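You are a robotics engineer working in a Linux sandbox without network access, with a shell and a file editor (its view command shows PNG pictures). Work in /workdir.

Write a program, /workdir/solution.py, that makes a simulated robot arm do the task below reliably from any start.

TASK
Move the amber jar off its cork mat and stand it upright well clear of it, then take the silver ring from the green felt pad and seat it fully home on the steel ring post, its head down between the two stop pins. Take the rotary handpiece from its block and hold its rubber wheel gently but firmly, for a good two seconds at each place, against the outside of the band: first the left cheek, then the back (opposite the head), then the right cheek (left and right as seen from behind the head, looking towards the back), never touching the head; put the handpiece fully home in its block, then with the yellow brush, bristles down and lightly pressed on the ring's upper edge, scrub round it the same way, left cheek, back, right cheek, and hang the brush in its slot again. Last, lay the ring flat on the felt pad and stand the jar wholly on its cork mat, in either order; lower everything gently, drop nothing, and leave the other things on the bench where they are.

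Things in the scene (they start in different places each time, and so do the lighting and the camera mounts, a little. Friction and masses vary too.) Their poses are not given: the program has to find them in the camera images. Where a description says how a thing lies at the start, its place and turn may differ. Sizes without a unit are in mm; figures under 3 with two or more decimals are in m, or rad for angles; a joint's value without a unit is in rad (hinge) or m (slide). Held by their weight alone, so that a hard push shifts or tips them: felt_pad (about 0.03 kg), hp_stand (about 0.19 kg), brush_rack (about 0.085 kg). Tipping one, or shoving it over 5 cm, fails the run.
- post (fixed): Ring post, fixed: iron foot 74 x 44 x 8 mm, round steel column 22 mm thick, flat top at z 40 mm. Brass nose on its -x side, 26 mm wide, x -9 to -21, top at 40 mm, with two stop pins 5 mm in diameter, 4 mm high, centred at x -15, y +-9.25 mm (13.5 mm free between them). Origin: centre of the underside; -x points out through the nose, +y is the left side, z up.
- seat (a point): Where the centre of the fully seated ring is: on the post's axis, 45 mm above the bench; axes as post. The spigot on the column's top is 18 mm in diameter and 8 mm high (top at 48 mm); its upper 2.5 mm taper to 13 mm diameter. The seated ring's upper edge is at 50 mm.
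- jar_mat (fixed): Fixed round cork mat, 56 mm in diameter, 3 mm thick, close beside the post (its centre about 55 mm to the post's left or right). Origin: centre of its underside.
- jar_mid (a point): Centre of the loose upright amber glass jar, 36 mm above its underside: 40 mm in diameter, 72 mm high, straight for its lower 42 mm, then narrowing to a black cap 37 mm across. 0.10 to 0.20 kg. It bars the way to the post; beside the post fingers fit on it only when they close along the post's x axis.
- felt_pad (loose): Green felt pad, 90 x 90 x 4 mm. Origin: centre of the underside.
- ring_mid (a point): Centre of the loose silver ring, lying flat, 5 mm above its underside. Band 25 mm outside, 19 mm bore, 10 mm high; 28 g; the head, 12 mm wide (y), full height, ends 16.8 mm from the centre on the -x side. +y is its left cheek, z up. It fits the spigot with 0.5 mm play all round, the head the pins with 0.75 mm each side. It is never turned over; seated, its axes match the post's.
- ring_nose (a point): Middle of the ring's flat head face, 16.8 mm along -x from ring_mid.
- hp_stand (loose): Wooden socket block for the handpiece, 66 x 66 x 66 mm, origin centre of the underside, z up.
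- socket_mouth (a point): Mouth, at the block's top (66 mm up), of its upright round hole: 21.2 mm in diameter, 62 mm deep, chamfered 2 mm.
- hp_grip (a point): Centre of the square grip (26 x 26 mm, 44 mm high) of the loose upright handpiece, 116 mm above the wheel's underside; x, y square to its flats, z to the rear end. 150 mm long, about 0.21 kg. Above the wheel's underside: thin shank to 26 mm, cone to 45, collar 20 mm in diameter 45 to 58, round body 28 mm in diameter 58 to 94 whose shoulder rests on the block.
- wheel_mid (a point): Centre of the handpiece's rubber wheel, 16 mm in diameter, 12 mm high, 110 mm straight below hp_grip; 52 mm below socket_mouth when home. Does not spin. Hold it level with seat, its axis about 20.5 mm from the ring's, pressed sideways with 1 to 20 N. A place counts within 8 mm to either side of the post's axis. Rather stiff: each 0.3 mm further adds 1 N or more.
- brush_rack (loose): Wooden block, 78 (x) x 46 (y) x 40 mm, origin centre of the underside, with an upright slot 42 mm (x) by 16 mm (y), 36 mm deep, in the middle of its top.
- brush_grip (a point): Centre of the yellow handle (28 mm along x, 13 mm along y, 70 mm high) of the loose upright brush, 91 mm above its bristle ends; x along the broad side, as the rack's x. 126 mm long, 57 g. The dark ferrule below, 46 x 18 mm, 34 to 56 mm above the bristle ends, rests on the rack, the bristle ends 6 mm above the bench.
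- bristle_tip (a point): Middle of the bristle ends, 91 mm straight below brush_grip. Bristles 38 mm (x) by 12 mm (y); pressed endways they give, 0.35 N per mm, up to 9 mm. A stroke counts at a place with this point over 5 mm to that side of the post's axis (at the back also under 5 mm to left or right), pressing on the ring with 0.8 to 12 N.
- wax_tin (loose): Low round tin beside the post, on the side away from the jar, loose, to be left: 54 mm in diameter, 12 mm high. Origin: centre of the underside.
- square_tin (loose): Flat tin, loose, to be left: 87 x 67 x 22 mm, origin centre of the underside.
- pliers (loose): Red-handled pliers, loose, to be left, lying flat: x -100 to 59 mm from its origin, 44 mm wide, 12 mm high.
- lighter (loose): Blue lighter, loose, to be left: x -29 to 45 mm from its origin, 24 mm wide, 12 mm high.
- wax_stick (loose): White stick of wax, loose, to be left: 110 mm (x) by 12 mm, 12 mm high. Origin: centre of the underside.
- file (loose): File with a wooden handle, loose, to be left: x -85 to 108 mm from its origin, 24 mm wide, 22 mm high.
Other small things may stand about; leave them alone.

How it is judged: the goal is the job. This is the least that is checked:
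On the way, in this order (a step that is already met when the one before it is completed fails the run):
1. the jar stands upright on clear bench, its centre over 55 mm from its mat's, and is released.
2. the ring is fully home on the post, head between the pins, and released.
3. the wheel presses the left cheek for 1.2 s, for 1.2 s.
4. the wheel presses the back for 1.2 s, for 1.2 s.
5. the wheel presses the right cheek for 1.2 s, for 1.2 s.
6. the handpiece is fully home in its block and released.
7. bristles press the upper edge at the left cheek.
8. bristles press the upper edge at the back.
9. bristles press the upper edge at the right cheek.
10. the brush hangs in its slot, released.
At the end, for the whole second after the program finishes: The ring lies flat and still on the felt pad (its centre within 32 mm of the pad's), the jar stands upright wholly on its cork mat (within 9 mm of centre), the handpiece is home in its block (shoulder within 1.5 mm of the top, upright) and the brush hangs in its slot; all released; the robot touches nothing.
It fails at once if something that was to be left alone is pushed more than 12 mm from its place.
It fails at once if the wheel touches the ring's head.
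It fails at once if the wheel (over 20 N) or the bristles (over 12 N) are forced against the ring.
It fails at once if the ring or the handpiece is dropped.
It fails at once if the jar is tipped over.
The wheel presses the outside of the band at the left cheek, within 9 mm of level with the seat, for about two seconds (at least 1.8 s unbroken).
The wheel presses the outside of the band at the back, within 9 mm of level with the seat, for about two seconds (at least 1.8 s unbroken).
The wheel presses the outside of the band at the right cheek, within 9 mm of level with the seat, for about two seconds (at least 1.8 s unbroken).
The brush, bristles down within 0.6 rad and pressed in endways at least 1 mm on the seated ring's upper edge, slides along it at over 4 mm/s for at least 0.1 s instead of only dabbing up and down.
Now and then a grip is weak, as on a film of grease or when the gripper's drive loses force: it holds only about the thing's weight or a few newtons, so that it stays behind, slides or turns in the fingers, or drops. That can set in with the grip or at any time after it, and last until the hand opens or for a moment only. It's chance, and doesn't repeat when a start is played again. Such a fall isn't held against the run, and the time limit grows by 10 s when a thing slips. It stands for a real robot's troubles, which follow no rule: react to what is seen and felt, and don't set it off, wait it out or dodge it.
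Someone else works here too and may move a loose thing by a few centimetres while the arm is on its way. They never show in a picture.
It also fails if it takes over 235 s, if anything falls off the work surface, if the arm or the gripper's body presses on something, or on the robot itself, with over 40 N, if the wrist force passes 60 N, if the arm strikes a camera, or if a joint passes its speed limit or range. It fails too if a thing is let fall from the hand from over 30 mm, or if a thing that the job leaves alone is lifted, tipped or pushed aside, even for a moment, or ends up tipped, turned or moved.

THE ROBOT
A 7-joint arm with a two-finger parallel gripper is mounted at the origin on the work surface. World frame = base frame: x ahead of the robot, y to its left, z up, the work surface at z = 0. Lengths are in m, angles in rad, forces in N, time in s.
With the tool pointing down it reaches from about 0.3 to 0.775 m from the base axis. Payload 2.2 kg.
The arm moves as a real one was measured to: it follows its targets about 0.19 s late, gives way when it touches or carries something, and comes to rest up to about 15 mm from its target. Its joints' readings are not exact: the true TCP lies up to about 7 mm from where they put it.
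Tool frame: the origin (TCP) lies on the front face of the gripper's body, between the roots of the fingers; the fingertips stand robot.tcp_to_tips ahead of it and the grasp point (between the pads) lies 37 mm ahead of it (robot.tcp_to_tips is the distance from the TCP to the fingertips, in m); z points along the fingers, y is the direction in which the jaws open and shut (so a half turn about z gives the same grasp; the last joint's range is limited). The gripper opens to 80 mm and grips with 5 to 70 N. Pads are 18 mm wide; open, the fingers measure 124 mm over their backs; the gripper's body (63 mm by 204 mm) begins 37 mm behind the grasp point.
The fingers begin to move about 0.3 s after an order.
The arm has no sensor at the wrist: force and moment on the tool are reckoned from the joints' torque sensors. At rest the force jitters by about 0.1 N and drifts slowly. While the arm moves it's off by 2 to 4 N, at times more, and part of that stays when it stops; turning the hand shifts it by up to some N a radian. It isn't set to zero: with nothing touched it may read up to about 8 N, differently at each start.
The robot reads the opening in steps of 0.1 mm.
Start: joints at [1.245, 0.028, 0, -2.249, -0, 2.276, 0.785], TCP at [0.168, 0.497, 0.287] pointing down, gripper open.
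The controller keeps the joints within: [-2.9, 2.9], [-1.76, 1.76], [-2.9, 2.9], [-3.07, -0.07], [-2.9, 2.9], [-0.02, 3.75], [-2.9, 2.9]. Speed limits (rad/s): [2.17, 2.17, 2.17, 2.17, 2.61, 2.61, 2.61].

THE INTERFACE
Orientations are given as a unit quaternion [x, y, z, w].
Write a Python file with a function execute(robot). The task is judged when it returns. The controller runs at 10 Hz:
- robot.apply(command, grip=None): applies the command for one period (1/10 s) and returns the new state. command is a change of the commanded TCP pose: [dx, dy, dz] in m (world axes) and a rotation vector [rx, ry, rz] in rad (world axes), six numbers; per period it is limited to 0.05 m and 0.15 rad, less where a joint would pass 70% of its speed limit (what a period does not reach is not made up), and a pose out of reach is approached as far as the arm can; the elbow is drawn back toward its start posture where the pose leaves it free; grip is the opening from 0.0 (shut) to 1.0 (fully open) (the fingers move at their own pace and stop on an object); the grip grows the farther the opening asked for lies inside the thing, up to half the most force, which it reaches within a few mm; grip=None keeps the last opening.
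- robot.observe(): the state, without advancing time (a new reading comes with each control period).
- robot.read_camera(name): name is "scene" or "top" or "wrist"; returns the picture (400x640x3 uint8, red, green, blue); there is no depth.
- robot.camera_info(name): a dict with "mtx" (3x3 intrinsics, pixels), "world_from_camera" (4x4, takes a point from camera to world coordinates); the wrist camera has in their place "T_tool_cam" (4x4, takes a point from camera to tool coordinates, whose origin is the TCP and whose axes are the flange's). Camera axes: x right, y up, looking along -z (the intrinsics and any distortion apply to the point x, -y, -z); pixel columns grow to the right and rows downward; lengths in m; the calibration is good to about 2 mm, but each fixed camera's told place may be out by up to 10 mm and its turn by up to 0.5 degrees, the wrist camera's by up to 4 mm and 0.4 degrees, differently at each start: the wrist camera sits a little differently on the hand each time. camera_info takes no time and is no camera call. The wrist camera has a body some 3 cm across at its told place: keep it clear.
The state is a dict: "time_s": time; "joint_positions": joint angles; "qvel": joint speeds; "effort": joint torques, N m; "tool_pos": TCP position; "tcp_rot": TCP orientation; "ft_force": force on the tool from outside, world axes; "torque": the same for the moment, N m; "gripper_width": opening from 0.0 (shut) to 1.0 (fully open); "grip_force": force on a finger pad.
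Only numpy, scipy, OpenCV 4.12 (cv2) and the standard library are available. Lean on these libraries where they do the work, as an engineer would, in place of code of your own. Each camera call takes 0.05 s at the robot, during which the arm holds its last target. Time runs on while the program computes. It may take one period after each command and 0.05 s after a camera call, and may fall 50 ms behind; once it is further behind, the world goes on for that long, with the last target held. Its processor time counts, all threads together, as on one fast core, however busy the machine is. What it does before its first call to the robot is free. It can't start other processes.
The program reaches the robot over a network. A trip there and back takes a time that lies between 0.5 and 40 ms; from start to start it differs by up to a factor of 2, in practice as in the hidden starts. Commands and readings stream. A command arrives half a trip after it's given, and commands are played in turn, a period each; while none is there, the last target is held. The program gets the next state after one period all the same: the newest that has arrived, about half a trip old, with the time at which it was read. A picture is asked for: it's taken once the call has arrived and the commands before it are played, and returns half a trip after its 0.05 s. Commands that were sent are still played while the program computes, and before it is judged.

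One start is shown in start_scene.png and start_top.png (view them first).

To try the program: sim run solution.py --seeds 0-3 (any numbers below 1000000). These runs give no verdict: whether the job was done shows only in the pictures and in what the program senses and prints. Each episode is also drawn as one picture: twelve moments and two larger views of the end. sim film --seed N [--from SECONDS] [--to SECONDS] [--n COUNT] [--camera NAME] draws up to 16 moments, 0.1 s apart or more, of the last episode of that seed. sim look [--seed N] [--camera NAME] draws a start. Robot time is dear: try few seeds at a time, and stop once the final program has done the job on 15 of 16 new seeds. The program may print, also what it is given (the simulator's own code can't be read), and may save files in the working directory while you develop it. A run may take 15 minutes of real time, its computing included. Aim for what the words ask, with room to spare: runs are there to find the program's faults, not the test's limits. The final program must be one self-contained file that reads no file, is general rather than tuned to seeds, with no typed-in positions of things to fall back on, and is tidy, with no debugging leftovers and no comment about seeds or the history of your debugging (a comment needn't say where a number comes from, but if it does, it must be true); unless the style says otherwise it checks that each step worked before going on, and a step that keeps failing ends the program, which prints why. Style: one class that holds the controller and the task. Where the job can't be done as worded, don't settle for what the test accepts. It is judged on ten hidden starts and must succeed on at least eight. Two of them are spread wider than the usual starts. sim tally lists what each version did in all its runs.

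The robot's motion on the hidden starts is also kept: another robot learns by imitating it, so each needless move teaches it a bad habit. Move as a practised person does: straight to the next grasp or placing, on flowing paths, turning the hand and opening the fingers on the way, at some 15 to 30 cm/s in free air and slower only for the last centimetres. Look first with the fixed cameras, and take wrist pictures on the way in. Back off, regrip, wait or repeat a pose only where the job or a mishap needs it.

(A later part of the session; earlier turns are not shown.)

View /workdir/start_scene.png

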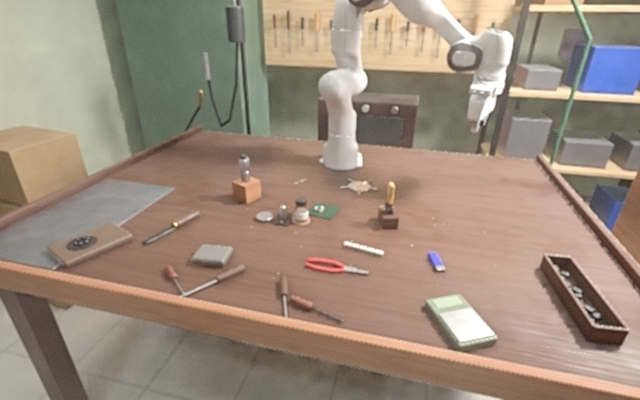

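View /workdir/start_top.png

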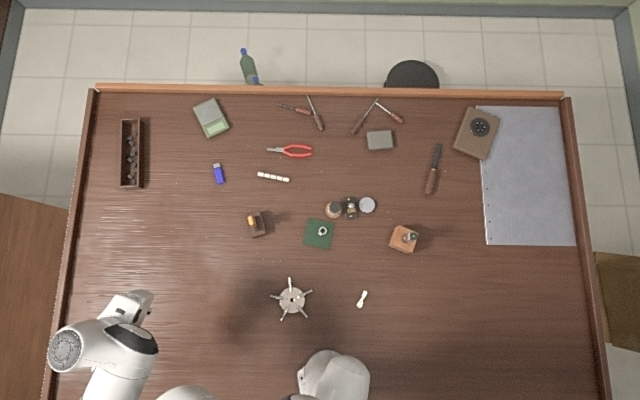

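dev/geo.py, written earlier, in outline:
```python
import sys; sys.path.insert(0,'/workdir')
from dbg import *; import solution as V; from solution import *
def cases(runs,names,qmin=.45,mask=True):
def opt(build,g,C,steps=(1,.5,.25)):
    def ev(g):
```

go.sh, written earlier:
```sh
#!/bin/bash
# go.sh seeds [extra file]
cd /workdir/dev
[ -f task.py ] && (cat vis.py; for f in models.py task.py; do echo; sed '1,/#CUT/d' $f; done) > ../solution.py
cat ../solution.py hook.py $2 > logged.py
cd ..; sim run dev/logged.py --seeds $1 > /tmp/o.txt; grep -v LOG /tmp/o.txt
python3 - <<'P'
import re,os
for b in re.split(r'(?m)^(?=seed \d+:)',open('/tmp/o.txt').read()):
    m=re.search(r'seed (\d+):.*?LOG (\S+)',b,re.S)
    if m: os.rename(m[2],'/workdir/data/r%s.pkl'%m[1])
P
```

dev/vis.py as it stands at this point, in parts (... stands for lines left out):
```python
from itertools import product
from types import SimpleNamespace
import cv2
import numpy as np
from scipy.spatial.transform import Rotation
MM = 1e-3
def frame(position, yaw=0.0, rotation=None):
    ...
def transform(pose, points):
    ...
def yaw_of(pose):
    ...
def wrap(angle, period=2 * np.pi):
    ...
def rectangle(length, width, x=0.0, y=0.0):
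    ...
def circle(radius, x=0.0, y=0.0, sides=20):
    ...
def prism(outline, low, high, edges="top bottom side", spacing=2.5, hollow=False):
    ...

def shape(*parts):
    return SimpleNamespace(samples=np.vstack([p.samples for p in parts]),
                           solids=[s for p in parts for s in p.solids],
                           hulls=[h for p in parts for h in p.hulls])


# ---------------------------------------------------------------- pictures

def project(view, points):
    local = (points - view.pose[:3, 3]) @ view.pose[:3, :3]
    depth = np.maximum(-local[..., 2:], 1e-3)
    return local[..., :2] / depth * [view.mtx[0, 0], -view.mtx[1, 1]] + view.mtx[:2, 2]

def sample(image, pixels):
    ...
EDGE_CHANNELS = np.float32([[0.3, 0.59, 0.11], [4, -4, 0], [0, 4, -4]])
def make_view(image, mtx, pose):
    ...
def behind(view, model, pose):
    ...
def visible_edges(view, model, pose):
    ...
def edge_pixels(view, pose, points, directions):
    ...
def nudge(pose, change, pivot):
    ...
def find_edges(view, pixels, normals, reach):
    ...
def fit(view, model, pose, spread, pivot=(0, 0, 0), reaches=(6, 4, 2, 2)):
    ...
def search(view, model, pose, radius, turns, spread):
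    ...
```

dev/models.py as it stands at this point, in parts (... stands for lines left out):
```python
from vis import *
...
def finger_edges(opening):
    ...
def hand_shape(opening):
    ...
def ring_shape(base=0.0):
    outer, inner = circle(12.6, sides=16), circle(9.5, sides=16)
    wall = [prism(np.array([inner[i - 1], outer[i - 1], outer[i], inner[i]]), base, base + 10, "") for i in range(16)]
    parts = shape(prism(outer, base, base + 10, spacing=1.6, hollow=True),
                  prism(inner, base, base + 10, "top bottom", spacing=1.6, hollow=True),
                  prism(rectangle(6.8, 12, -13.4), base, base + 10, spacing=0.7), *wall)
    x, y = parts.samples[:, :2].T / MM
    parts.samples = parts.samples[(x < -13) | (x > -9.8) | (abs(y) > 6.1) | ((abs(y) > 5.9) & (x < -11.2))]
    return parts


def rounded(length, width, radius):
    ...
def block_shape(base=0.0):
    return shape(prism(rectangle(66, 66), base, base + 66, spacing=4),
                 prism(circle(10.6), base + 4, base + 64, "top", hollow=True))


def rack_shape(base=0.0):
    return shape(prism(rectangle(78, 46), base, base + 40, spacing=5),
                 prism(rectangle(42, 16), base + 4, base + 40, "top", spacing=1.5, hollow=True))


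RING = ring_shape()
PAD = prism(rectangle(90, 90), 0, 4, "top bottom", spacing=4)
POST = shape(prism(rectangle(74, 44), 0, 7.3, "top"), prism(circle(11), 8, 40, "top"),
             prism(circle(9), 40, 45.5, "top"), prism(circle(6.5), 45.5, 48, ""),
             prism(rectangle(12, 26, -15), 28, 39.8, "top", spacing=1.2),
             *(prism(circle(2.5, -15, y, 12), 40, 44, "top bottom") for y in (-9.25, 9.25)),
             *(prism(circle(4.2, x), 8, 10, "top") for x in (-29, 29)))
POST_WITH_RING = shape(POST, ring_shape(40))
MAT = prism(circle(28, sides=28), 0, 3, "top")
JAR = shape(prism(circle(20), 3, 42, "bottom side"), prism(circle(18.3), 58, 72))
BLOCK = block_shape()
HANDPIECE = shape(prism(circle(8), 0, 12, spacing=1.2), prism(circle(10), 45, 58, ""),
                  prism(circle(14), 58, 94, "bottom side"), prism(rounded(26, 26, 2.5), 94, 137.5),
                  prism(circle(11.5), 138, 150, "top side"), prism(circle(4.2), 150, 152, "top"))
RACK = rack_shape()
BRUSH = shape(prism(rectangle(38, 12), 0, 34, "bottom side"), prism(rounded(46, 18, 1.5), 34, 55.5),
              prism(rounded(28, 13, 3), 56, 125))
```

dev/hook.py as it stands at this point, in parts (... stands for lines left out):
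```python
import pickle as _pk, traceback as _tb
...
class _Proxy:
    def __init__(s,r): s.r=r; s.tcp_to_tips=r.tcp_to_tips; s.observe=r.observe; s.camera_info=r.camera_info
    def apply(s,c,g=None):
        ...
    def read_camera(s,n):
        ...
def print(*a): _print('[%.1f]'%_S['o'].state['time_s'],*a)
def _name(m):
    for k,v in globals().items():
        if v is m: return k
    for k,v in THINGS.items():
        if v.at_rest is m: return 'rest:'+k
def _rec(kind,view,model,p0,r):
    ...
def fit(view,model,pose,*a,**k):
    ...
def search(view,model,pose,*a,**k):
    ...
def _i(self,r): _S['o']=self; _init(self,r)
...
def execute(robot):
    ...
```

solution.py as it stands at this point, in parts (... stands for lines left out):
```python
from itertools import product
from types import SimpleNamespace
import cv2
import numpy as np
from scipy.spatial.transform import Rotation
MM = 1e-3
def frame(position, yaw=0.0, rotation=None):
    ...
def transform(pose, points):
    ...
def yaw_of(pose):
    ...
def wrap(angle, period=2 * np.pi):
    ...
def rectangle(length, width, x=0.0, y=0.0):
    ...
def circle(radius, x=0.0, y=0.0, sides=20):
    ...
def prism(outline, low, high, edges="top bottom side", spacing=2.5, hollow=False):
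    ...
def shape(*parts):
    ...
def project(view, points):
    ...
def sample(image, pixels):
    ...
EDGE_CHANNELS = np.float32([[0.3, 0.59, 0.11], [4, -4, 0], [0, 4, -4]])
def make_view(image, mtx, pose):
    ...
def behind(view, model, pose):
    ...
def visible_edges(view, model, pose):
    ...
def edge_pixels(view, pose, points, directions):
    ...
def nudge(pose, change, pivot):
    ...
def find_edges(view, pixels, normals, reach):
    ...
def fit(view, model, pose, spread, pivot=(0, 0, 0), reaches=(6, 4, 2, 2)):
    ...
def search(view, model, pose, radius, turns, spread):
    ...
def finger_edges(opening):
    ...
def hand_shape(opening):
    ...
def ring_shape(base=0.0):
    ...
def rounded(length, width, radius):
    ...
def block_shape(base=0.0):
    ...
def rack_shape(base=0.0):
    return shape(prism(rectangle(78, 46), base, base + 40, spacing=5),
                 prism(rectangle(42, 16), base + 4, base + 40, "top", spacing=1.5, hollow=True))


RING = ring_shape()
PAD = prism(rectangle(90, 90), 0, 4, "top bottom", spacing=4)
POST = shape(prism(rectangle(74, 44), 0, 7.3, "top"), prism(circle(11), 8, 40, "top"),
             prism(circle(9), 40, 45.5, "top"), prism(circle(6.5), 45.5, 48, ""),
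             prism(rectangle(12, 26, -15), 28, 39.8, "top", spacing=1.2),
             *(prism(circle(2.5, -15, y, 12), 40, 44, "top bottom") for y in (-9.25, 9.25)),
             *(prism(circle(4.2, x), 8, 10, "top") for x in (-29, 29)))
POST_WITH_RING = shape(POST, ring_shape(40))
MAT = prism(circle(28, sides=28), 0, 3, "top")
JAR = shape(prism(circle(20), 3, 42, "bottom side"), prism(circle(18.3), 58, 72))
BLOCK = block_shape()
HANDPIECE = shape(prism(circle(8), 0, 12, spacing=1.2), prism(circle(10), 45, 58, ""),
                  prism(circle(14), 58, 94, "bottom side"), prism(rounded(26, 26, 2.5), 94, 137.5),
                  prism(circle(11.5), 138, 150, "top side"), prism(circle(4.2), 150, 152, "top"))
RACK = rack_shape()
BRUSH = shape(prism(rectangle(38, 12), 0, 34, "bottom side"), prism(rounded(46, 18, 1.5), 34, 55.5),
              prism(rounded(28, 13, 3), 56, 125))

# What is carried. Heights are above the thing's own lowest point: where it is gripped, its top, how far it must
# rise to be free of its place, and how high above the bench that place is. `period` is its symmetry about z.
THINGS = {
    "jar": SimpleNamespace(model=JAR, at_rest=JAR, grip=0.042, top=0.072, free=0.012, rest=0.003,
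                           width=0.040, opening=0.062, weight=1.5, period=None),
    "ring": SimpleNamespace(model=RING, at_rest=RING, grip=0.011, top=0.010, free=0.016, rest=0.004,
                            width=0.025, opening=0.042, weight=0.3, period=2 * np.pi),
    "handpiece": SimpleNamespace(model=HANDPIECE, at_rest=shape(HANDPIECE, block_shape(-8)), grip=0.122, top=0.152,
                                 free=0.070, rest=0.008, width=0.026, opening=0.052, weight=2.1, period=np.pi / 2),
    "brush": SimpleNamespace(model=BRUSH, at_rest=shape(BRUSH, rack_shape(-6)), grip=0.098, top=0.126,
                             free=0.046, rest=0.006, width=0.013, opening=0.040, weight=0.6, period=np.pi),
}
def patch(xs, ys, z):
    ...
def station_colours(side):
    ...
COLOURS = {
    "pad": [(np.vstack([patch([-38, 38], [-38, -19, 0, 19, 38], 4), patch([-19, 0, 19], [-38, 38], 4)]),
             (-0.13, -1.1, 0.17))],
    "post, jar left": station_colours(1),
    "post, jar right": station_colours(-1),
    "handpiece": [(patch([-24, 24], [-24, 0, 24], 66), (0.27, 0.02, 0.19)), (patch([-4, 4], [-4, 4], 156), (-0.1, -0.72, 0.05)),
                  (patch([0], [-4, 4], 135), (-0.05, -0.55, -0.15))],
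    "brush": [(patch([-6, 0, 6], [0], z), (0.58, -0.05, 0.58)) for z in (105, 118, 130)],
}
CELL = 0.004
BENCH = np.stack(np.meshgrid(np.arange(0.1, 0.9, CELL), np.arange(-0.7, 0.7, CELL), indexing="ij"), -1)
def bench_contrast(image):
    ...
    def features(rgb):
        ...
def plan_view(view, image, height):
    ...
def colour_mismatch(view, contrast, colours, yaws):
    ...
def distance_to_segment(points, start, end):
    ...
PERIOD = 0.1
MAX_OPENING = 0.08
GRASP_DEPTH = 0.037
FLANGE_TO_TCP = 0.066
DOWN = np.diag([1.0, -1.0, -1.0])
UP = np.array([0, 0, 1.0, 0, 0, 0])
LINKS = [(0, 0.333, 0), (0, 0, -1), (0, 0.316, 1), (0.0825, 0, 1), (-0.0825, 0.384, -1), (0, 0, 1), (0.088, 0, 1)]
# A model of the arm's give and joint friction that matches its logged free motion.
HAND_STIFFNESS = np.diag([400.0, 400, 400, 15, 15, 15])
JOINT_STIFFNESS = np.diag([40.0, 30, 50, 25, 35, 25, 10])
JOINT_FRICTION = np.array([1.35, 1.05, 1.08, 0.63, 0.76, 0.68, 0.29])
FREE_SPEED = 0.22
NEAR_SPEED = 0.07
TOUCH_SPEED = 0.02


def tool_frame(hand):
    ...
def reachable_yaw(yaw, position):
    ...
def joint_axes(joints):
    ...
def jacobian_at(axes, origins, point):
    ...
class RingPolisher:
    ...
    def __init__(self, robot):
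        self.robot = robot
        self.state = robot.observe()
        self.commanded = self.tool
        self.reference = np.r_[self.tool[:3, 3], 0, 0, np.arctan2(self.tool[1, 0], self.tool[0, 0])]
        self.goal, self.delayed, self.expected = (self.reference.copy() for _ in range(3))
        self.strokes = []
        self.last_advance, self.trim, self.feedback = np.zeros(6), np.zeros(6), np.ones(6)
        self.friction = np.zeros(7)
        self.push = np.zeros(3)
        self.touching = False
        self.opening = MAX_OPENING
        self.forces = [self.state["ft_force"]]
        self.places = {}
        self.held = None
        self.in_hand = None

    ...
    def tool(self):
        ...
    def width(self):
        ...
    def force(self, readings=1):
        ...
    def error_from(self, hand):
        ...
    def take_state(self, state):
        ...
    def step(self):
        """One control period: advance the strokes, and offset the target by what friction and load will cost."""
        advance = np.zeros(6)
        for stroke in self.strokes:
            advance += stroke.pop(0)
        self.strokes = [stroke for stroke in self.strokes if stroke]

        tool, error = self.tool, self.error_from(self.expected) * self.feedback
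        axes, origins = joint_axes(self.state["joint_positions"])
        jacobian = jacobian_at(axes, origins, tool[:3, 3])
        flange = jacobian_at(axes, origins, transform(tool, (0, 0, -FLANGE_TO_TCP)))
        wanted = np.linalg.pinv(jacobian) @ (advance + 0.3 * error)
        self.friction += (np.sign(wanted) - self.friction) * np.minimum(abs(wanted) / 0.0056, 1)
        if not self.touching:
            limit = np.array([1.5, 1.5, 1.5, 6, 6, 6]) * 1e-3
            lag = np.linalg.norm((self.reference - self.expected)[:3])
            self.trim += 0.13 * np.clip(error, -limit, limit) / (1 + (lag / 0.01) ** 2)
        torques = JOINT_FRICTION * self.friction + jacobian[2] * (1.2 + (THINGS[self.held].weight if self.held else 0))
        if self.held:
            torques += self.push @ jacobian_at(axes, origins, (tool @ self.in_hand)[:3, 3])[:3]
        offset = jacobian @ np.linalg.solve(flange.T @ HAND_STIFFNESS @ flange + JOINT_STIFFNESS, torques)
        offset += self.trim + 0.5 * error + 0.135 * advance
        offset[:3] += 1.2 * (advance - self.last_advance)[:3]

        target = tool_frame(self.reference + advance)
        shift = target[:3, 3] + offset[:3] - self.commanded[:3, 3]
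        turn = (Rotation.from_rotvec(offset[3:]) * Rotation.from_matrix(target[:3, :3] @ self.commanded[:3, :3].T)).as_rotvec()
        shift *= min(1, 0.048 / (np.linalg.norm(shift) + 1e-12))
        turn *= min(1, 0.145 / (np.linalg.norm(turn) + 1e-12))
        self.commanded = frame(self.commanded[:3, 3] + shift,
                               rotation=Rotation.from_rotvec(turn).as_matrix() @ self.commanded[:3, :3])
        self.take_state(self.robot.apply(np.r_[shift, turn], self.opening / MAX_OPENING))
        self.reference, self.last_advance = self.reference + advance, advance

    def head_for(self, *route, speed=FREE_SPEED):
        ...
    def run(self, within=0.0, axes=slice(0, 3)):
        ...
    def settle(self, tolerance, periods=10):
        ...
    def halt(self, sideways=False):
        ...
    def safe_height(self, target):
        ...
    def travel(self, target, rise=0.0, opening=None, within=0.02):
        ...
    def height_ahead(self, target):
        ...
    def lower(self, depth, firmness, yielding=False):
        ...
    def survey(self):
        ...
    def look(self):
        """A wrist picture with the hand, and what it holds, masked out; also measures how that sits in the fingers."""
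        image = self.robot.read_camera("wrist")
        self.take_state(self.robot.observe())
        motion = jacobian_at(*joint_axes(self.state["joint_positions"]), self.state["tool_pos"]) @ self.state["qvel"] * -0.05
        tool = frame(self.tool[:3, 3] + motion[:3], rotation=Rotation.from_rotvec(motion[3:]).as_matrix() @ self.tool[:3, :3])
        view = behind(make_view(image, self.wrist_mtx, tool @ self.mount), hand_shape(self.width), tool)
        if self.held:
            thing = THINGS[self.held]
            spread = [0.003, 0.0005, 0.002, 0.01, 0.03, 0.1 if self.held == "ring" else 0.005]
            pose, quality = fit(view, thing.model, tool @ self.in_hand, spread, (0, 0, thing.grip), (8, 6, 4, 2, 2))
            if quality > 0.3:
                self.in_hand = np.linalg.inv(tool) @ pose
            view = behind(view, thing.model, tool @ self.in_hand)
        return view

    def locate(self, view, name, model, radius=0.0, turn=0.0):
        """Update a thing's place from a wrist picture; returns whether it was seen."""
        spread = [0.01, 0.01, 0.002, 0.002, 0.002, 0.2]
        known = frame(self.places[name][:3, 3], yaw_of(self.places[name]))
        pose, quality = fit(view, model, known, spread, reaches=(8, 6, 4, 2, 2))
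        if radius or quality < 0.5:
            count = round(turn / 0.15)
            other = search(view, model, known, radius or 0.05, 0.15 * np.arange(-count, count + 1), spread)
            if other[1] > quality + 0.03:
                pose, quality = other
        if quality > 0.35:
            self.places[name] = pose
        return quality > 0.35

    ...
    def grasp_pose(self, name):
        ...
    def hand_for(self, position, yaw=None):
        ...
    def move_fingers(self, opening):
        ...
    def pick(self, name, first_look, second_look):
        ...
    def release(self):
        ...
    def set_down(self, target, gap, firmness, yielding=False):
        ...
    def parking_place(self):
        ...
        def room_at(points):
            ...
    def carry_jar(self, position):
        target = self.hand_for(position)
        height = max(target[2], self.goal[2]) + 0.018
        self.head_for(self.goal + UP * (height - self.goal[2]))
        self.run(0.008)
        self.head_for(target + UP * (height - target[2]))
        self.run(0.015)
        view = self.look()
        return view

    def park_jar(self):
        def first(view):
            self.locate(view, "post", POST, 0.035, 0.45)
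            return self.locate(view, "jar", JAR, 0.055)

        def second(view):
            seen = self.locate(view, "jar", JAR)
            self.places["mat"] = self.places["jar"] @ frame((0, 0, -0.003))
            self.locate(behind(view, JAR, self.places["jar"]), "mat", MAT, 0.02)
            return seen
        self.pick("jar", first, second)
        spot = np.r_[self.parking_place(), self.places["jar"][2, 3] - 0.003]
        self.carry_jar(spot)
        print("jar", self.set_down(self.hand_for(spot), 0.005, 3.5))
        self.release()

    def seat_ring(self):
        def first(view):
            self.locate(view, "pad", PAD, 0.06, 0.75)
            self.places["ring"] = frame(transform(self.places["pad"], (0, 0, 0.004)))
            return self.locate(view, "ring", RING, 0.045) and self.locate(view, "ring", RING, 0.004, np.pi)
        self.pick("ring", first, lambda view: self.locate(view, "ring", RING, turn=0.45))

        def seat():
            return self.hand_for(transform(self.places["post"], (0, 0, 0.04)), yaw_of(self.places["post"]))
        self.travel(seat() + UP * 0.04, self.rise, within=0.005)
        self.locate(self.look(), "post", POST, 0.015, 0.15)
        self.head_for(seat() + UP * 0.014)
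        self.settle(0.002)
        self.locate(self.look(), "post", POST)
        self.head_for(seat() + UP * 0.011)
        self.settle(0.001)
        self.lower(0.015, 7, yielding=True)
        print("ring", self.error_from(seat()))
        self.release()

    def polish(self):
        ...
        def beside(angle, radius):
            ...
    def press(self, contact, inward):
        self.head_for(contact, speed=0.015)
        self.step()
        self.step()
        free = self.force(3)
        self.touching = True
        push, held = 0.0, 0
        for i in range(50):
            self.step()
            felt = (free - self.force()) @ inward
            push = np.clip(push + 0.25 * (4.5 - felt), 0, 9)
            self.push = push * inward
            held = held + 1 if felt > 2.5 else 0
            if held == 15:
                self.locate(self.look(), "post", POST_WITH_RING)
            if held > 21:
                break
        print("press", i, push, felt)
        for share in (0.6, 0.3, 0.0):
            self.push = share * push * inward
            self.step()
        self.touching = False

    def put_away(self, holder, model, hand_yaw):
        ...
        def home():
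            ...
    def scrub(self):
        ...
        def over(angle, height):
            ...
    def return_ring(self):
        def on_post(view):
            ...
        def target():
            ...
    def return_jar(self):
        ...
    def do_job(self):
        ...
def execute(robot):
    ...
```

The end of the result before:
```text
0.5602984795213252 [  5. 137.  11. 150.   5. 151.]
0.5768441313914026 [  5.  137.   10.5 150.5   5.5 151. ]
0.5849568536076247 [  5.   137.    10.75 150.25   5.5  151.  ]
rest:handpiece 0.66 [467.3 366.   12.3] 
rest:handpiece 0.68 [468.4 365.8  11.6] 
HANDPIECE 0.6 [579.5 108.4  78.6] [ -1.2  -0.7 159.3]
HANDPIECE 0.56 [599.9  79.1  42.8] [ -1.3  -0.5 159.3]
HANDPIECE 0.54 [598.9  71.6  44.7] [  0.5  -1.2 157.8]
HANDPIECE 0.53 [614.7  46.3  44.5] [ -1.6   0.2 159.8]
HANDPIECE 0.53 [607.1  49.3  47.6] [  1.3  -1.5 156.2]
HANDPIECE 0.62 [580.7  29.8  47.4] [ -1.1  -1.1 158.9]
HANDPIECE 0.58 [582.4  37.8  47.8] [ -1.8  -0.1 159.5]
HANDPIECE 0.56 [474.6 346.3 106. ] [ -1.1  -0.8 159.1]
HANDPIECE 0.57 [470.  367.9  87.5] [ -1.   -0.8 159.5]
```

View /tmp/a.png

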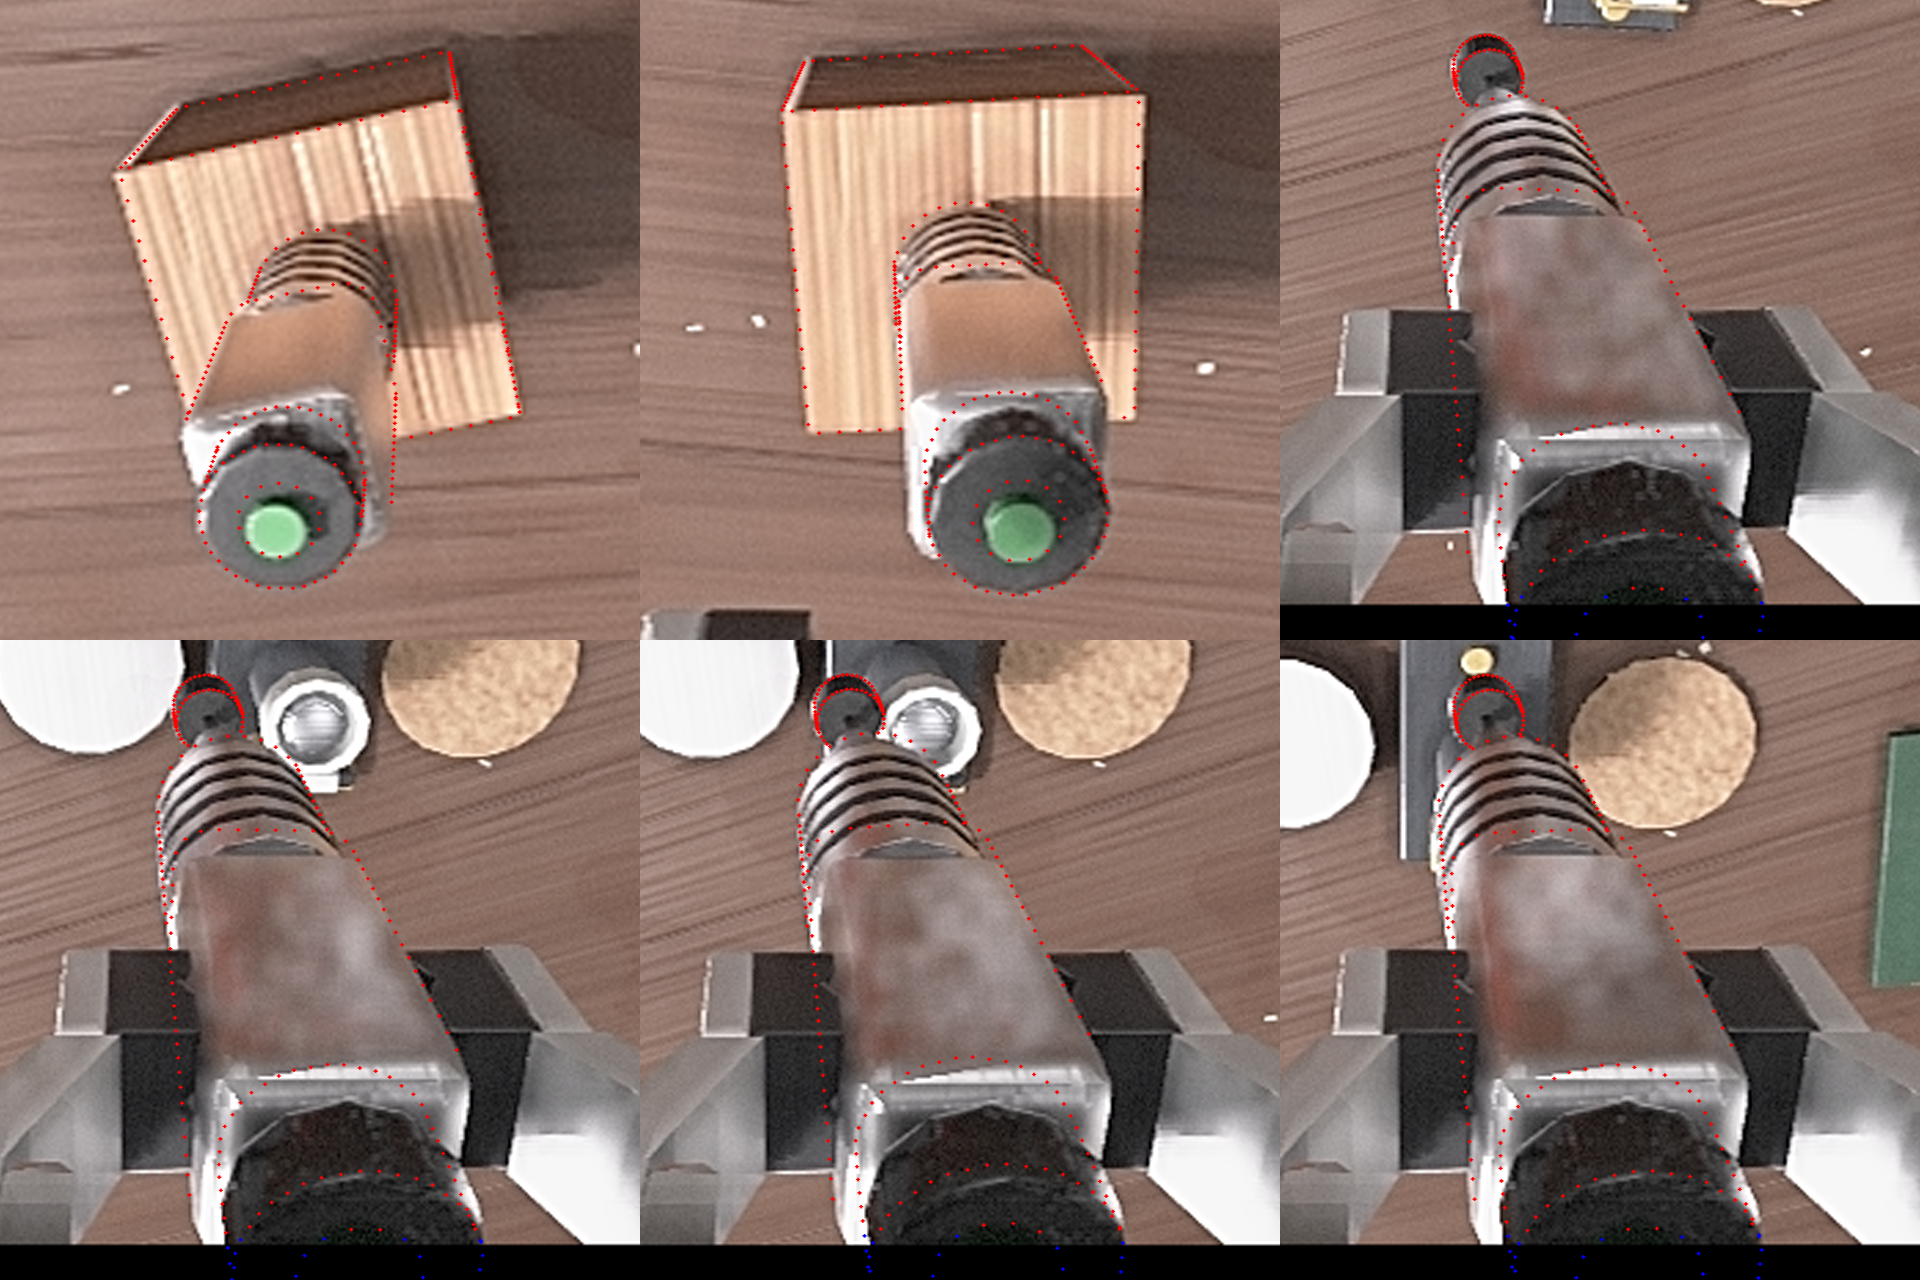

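```bash
cd /workdir/dev; cat > g2.py <<'E'
from geo import *
C=cases([0],('HANDPIECE','rest:handpiece'),mask=False)
v=make_view(C[2][0].image,C[2][1]['mtx'],C[2][1]['mount'])
for x0 in (-1,0,1):
  print([(round(back(v,(360,170+row/4-.4),(r+x0)*MM,0)[2]*1e3+z,1)) for row,r,z in [(92,8,0),(113,8,12),(178,14,58),(325,14,94),(356,13,94),(712,11,138),(818,11,150),(208,14.2,0),(231,14.2,0),(259,14.2,0),(289,14.2,0)]])
def hp(g):
    H=shape(prism(c14(8),0,12,spacing=1.2),prism(c14(10),45,58,''),prism(c14(14),58,94,spacing=1.5),prism(rounded(26,26,g[0]),94,g[1],'bottom side'),prism(c14(g[2]),138,g[3],spacing=1.5),prism(c14(g[4]),g[3],g[5],'top'))
    return {'HANDPIECE':H,'rest:handpiece':shape(H,block_shape(-8))}
for v,f in C:
    if f['name']=='HANDPIECE': f['pose']=f['cam']@np.linalg.inv(f['mount'])@frame((0,0,.155),rotation=DOWN)
    else: f['pose'][2,3]=.013
opt(hp,[2,137,11,149,4,151],C,(.5,.25))
E
python3 g2.py
```

View /tmp/a.png

```text
[np.float64(158.6), np.float64(158.8), np.float64(159.2), np.float64(155.6), np.float64(151.4), np.float64(154.0), np.float64(158.2), np.float64(90.7), np.float64(83.9), np.float64(76.3), np.float64(69.0)]
[np.float64(155.2), np.float64(155.7), np.float64(156.5), np.float64(153.6), np.float64(149.5), np.float64(153.0), np.float64(157.3), np.float64(88.2), np.float64(81.5), np.float64(74.1), np.float64(66.9)]
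[np.float64(151.9), np.float64(152.5), np.float64(153.8), np.float64(151.6), np.float64(147.7), np.float64(151.9), np.float64(156.3), np.float64(85.7), np.float64(79.1), np.float64(71.8), np.float64(64.8)]
0.5952258693639505 [  3.  137.   10.5 149.    4.  151.5]
0.6314390066976375 [  4.5 137.   10.5 149.    4.  151.5]
rest:handpiece 0.69 [468.8 366.2  15.7] 
rest:handpiece 0.7 [468.4 365.8  12.9] 
HANDPIECE 0.68 [581.6 108.5  85.2] [  0.8  -1.4 152.6]
HANDPIECE 0.63 [602.   79.2  49.5] [  0.8  -1.2 152.6]
HANDPIECE 0.57 [599.5  71.5  47.8] [  1.1  -1.3 154.8]
HANDPIECE 0.66 [617.6  47.4  51.8] [  0.9  -1.6 152.5]
HANDPIECE 0.53 [607.1  48.8  49.1] [  1.5  -1.  154.7]
HANDPIECE 0.67 [582.6  29.8  53.5] [  0.7  -1.6 152.9]
HANDPIECE 0.65 [584.5  37.8  54.4] [  0.2  -0.8 152.9]
HANDPIECE 0.58 [475.6 346.8 109.9] [ -0.   -1.2 155.2]
HANDPIECE 0.59 [471.  368.6  91.5] [  0.1  -1.3 155.4]
```

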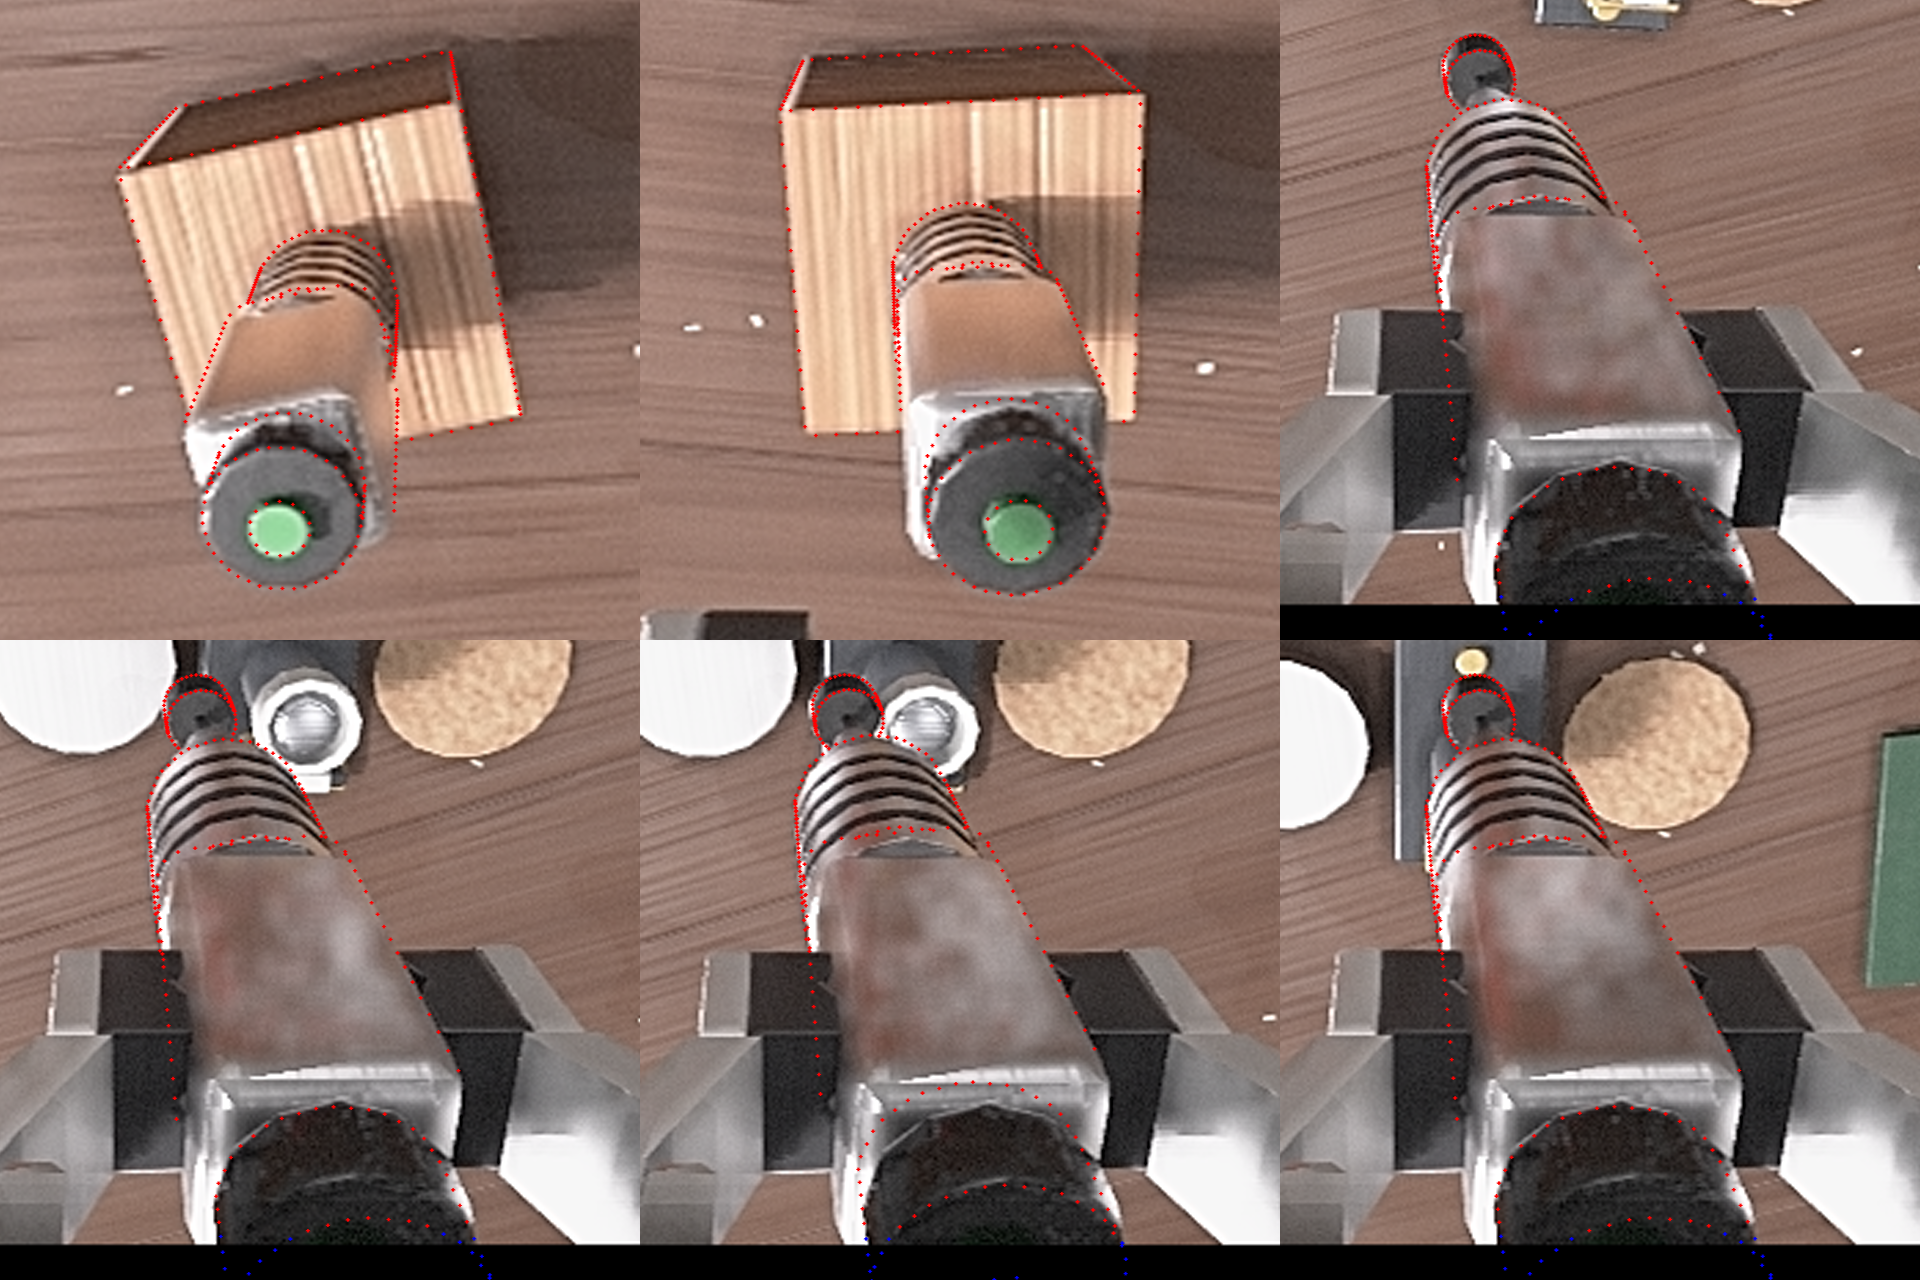

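```bash
cd /workdir/dev; cat > g2.py <<'E'
from geo import *
C=cases([0],('HANDPIECE','rest:handpiece'),mask=False)+cases([0],('BLOCK',))
def hp(g):
    H=shape(prism(c14(8),0,12,spacing=1.2),prism(c14(10),45,58,''),prism(c14(14),58,94,spacing=1.5),prism(rounded(26,26,g[0]),98,g[1],'side'),prism(c14(g[2]),138,g[3],spacing=1.5),prism(c14(g[4]),g[3],g[5],'top'),
      *(prism(c14(14.3),z+g[7]-g[8],z+g[7]+g[8],'top bottom',4) for z in (66,73,80,87)))
    B=lambda b:shape(prism(rectangle(g[6],g[6]),b,b+66,spacing=4),prism(circle(g[9]),b+4,b+64,'top',hollow=True))
    return {'HANDPIECE':H,'rest:handpiece':shape(H,B(-8)),'BLOCK':B(0)}
for v,f in C:
    if f['name']=='HANDPIECE': f['pose']=f['cam']@np.linalg.inv(f['mount'])@frame((0.001,-.001,.152),rotation=DOWN)
    elif f['name']!='BLOCK': f['pose'][:3,3]=.469,.366,.016
opt(hp,[3,137,11,146,4,150,66,0,.7,10.6],C,(.5,.25))
E
python3 g2.py
```

View /tmp/a.png

```text
0.7135826074887304 [  4.  137.   10.5 146.    4.  150.   65.5  -1.5   0.2  10.6]
0.7258775888595833 [  4.   137.    10.5  145.75   4.   150.    65.5   -1.5   -0.05  10.6 ]
rest:handpiece 0.64 [469.4 366.   19.6] 
rest:handpiece 0.66 [469.  366.2  16.5] 
HANDPIECE 0.75 [581.5 108.6  85. ] [  0.7  -1.4 152.8]
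HANDPIECE 0.71 [601.9  79.3  49.4] [  0.6  -1.3 152.7]
HANDPIECE 0.7 [600.   71.4  50.8] [  1.6  -1.4 151.8]
HANDPIECE 0.71 [617.3  47.4  51.2] [  0.7  -1.6 153.1]
HANDPIECE 0.66 [607.6  48.6  52.2] [  1.9  -0.9 151.7]
HANDPIECE 0.77 [582.6  29.7  53.4] [  0.7  -1.6 153. ]
HANDPIECE 0.75 [584.4  37.8  54.3] [  0.2  -0.7 153.1]
HANDPIECE 0.73 [476.3 347.  112. ] [  0.7  -1.2 153.1]
HANDPIECE 0.72 [471.6 368.8  93.8] [  0.8  -1.5 153.2]
BLOCK 0.8 [469.1 366.8   7.1] 
BLOCK 0.83 [469.4 366.1   7.7]
```

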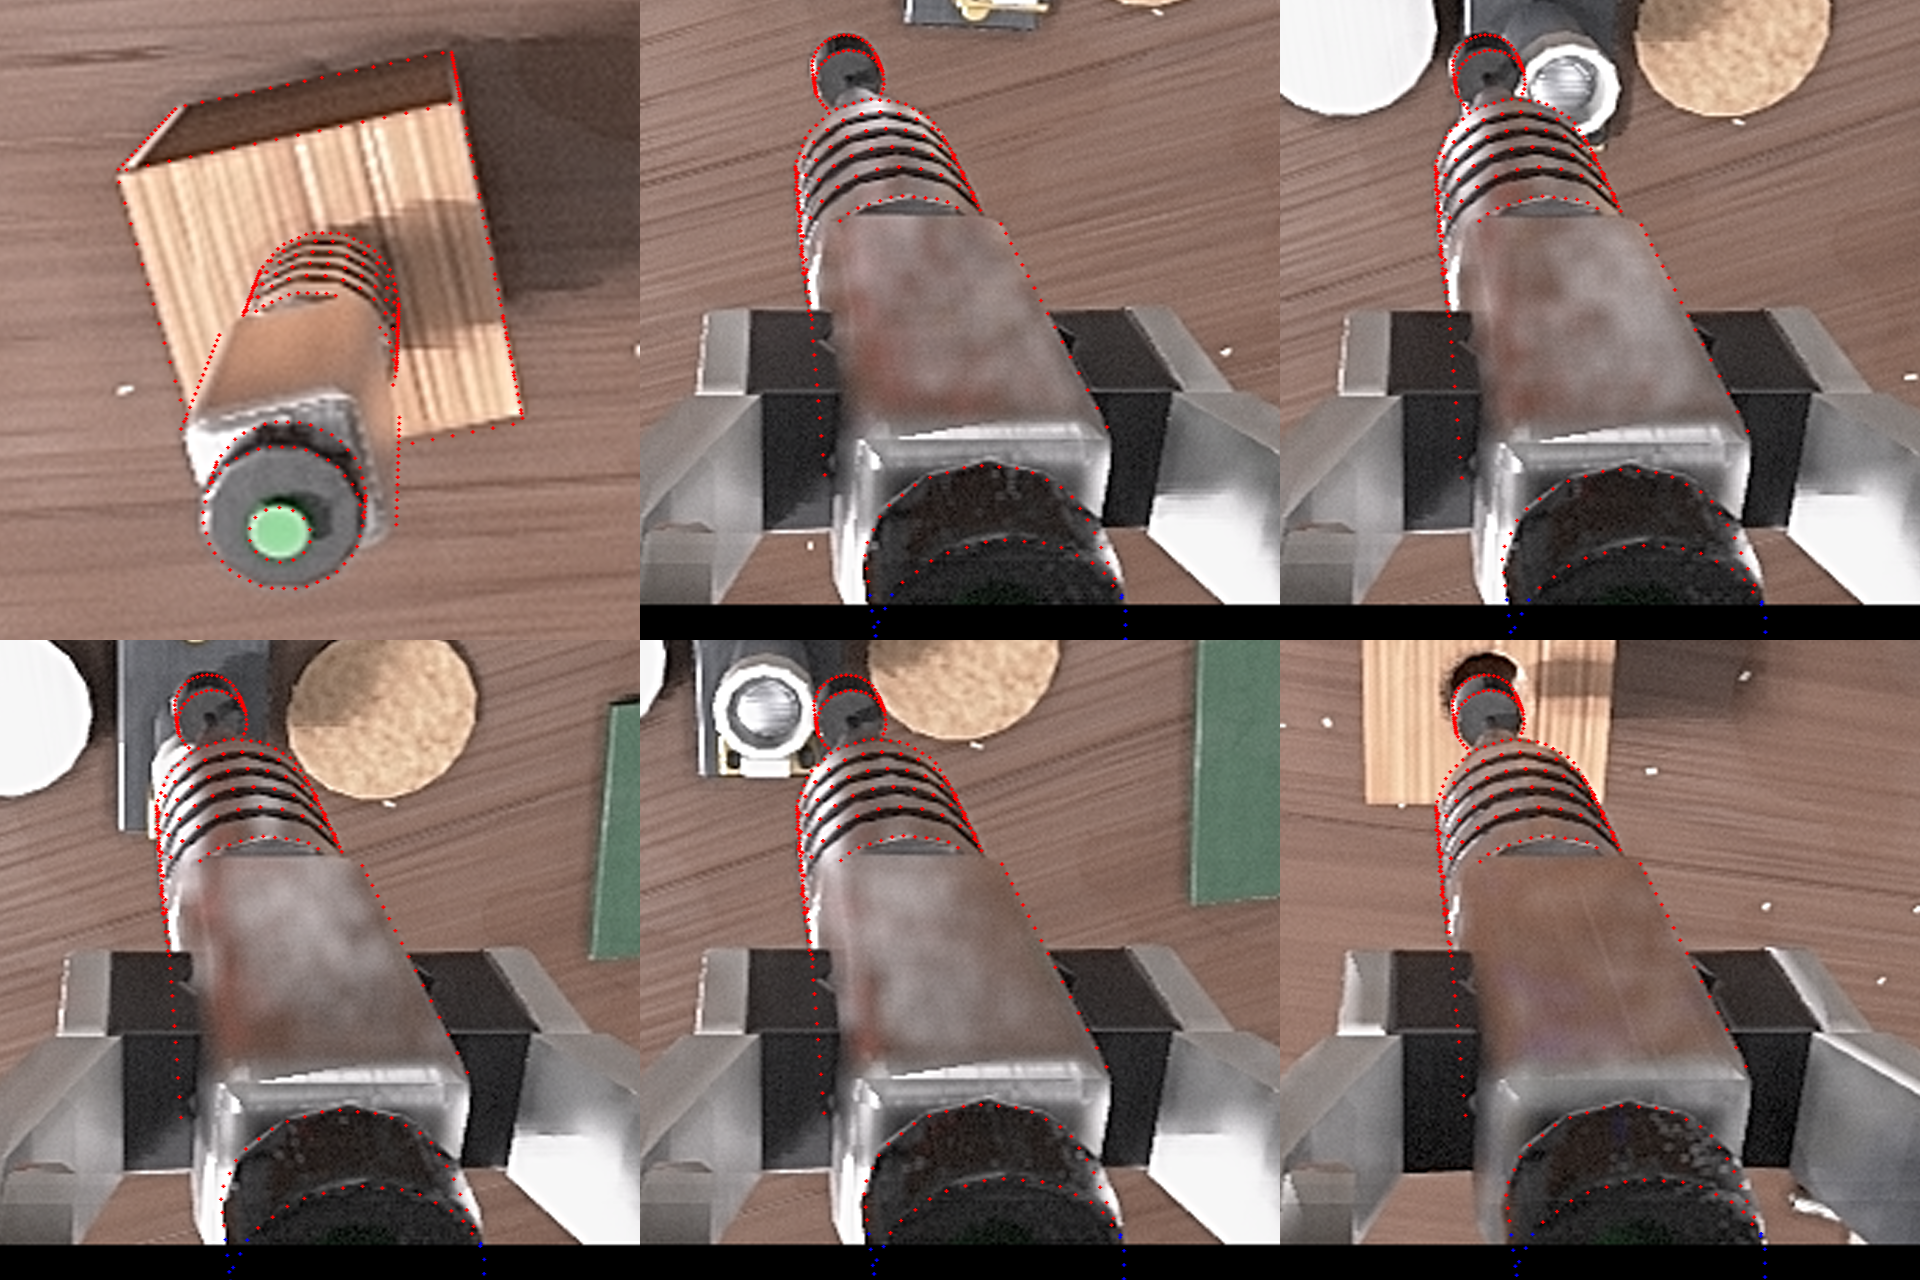

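```bash
cd /workdir/dev; cat > ed.py <<'E'
def ed(path,*pairs):
    t=open(path).read()
    for a,b in pairs:
        assert t.count(a)>=1,a
        t=t.replace(a,b)
    open(path,'w').write(t)
E
python3 - <<'E'
from ed import ed
ed('vis.py',("sides=20","sides=14"),("# ---------------------------------------------------------------- pictures",'''def as_screen(model, pose):
    """The model's solids, moved by the pose, with no edges of their own: they only hide other parts."""
    solids = []
    for planes in model.solids:
        normals = planes[:, :3] @ pose[:3, :3].T
        solids.append(np.c_[normals, planes[:, 3] + normals @ pose[:3, 3]])
    return SimpleNamespace(samples=np.zeros((0, 12)), solids=solids, hulls=[])


# ---------------------------------------------------------------- pictures'''))
ed('models.py',("circle(12.6","circle(12.5"),("rectangle(66, 66)","rectangle(65.5, 65.5)"),
('''prism(circle(14), 58, 94, "bottom side"), prism(rounded(26, 26, 2.5), 94, 137.5),
                  prism(circle(11.5), 138, 150, "top side"), prism(circle(4.2), 150, 152, "top"))''','''prism(circle(14), 58, 94, spacing=1.5), prism(rounded(25.5, 25.5, 4), 98, 137, "side"),
                  prism(circle(10.7), 138, 146, spacing=1.5), prism(circle(4), 146, 150, "top", spacing=0.8))'''),("circle(18.3)","circle(18.5)"))
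ed('task.py',("[1.35, 1.05, 1.08, 0.63, 0.76, 0.68, 0.29]","[0.8, 1.2, 0.53, 0.6, 0.57, 0.71, 0.27]"),("0.155 **","0.24 **"),("0.385 **","0.39 **"),
("""        wanted = np.linalg.pinv(jacobian) @ (advance + 0.3 * error)
""","""        moving = self.state["qvel"] * PERIOD
        wanted = moving + np.linalg.pinv(jacobian) @ (advance + 0.5 * error - jacobian @ moving)
"""),("0.0056","0.005"),("0.13 * np.clip","0.09 * np.clip"),("[1.5, 1.5, 1.5, 6, 6, 6]","[2, 2, 2, 8, 8, 8]"),
("0.5 * error + 0.135 * advance","0.4 * error + 0.3 * (error - self.last_error) + 0.05 * advance"),
("self.reference, self.last_advance = self.reference + advance, advance","self.reference, self.last_advance, self.last_error = self.reference + advance, advance, error"),
("        self.friction = np.zeros(7)\n","        self.friction, self.last_error = np.zeros(7), np.zeros(6)\n"),
("grip=0.122, top=0.152","grip=0.120, top=0.150"),("grip=0.011,","grip=0.0112,"),("* -0.05\n","* -0.055\n"),
("""        view = behind(make_view(image, self.wrist_mtx, tool @ self.mount), hand_shape(self.width), tool)
""","""        view, hand = make_view(image, self.wrist_mtx, tool @ self.mount), hand_shape(self.width)
"""),("fit(view, thing.model, tool","fit(view, shape(thing.model, as_screen(hand, np.linalg.inv(self.in_hand))), tool"),("        return view\n\n    def locate","        return behind(view, hand, tool)\n\n    def locate"),
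("spread = [0.01, 0.01, 0.002,",'spread = [0.01, 0.01, 0.0002 if name == "ring" else 0.005,'),
("""        self.pick("ring", first, lambda view: self.locate(view, "ring", RING, turn=0.45))""","""
        def second(view):
            self.locate(view, "pad", PAD)
            self.places["ring"][2, 3] = self.places["pad"][2, 3] + 0.004
            return self.locate(view, "ring", RING, turn=0.45)
        self.pick("ring", first, second)"""),
("0.25 * (4.5 - felt), 0, 9","0.3 * (5.5 - felt), 0, 18"))
ed('hook.py',("        if v is m: return k\n","        if v is m or (k.isupper() and hasattr(v,'samples') and np.array_equal(v.samples,m.samples)): return k\n"))
E
time ./go.sh 1-4
```

```text
seed 1: ran (79.49 s, 0.54 s of it while the program computed)
  peaks (forces smoothed over 0.04 s; joint_speed as a share of its limit): {'wrist_N': 36.46, 'joint_speed': 0.44}
  printed:
    [8.7] jar 0.00123909540672687
    [18.5] ring [ 0.0013  0.0001  0.0009 -0.0008  0.0001  0.002 ]
    [29.4] press 24 5.689129689263795 5.509401814770514
    [35.0] press 35 18.0 3.1213590423950843
    [40.2] press 30 13.360842078380836 5.509526165626183
    [44.6] block 0.0557551864069355
    [61.3] rack 0.013942830337324352
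    [69.2] ring -0.0027928296910245745
    [76.7] jar -0.0006172394311586005
seed 2: ran (64.98 s, 0.51 s of it while the program computed)
  peaks (forces smoothed over 0.04 s; joint_speed as a share of its limit): {'wrist_N': 33.09, 'joint_speed': 0.52}
  printed:
    [8.9] jar 0.000915100786918227
    [18.1] ring [ 0.0007 -0.0005  0.0006 -0.0013  0.0004 -0.001 ]
    [29.6] press 24 5.380692036077455 5.361173037149814
    [34.2] press 25 18.0 4.8171908760173485
    [39.4] press 29 12.097223894912661 5.417476021746757
    [44.5] block 0.05293595006221344
    [63.6] Stopped: the brush met no support
seed 3: ran (77.67 s, 0.54 s of it while the program computed)
  peaks (forces smoothed over 0.04 s; joint_speed as a share of its limit): {'wrist_N': 38.25, 'joint_speed': 0.56}
  printed:
    [8.2] jar 0.0014808631149351853
    [17.3] ring [ 0.0014 -0.     -0.0012 -0.0005 -0.0002 -0.0022]
    [28.3] press 24 6.328618791175057 5.295691744444946
    [33.1] press 26 16.473794680284183 5.027941892072374
    [37.9] press 25 10.972348392894654 5.523186677089639
    [42.4] block 0.05464076095419995
    [59.7] rack 0.02015331892718064
    [67.6] ring -0.00217983196386895
    [74.8] jar 0.0166985341268079
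seed 4: ran (83.16 s, 0.5 s of it while the program computed)
  peaks (forces smoothed over 0.04 s; joint_speed as a share of its limit): {'wrist_N': 9.11, 'joint_speed': 0.48}
  printed:
    [9.0] jar 0.0006351215055098725
    [18.1] ring [ 0.0004 -0.0002  0.0004 -0.001   0.0003 -0.0024]
    [29.2] press 24 5.322801416082287 5.65640730344111
    [33.8] press 25 10.70566584715199 4.553452686833497
    [38.4] press 25 8.653542944844448 5.736952806728312
    [44.5] block -0.0002239130864276906
    [64.8] rack 0.005551678306032065
    [73.0] ring -0.000880353481905724
    [80.3] jar 0.001075971968683323
seed 1 drawn, picture: /workdir/pics/film_24_1.png
seed 2 drawn, picture: /workdir/pics/film_24_2.png
seed 3 drawn, picture: /workdir/pics/film_24_3.png
seed 4 drawn, picture: /workdir/pics/film_24_4.png
4 run

real	2m0.903s
user	0m0.055s
sys	0m0.013s
```

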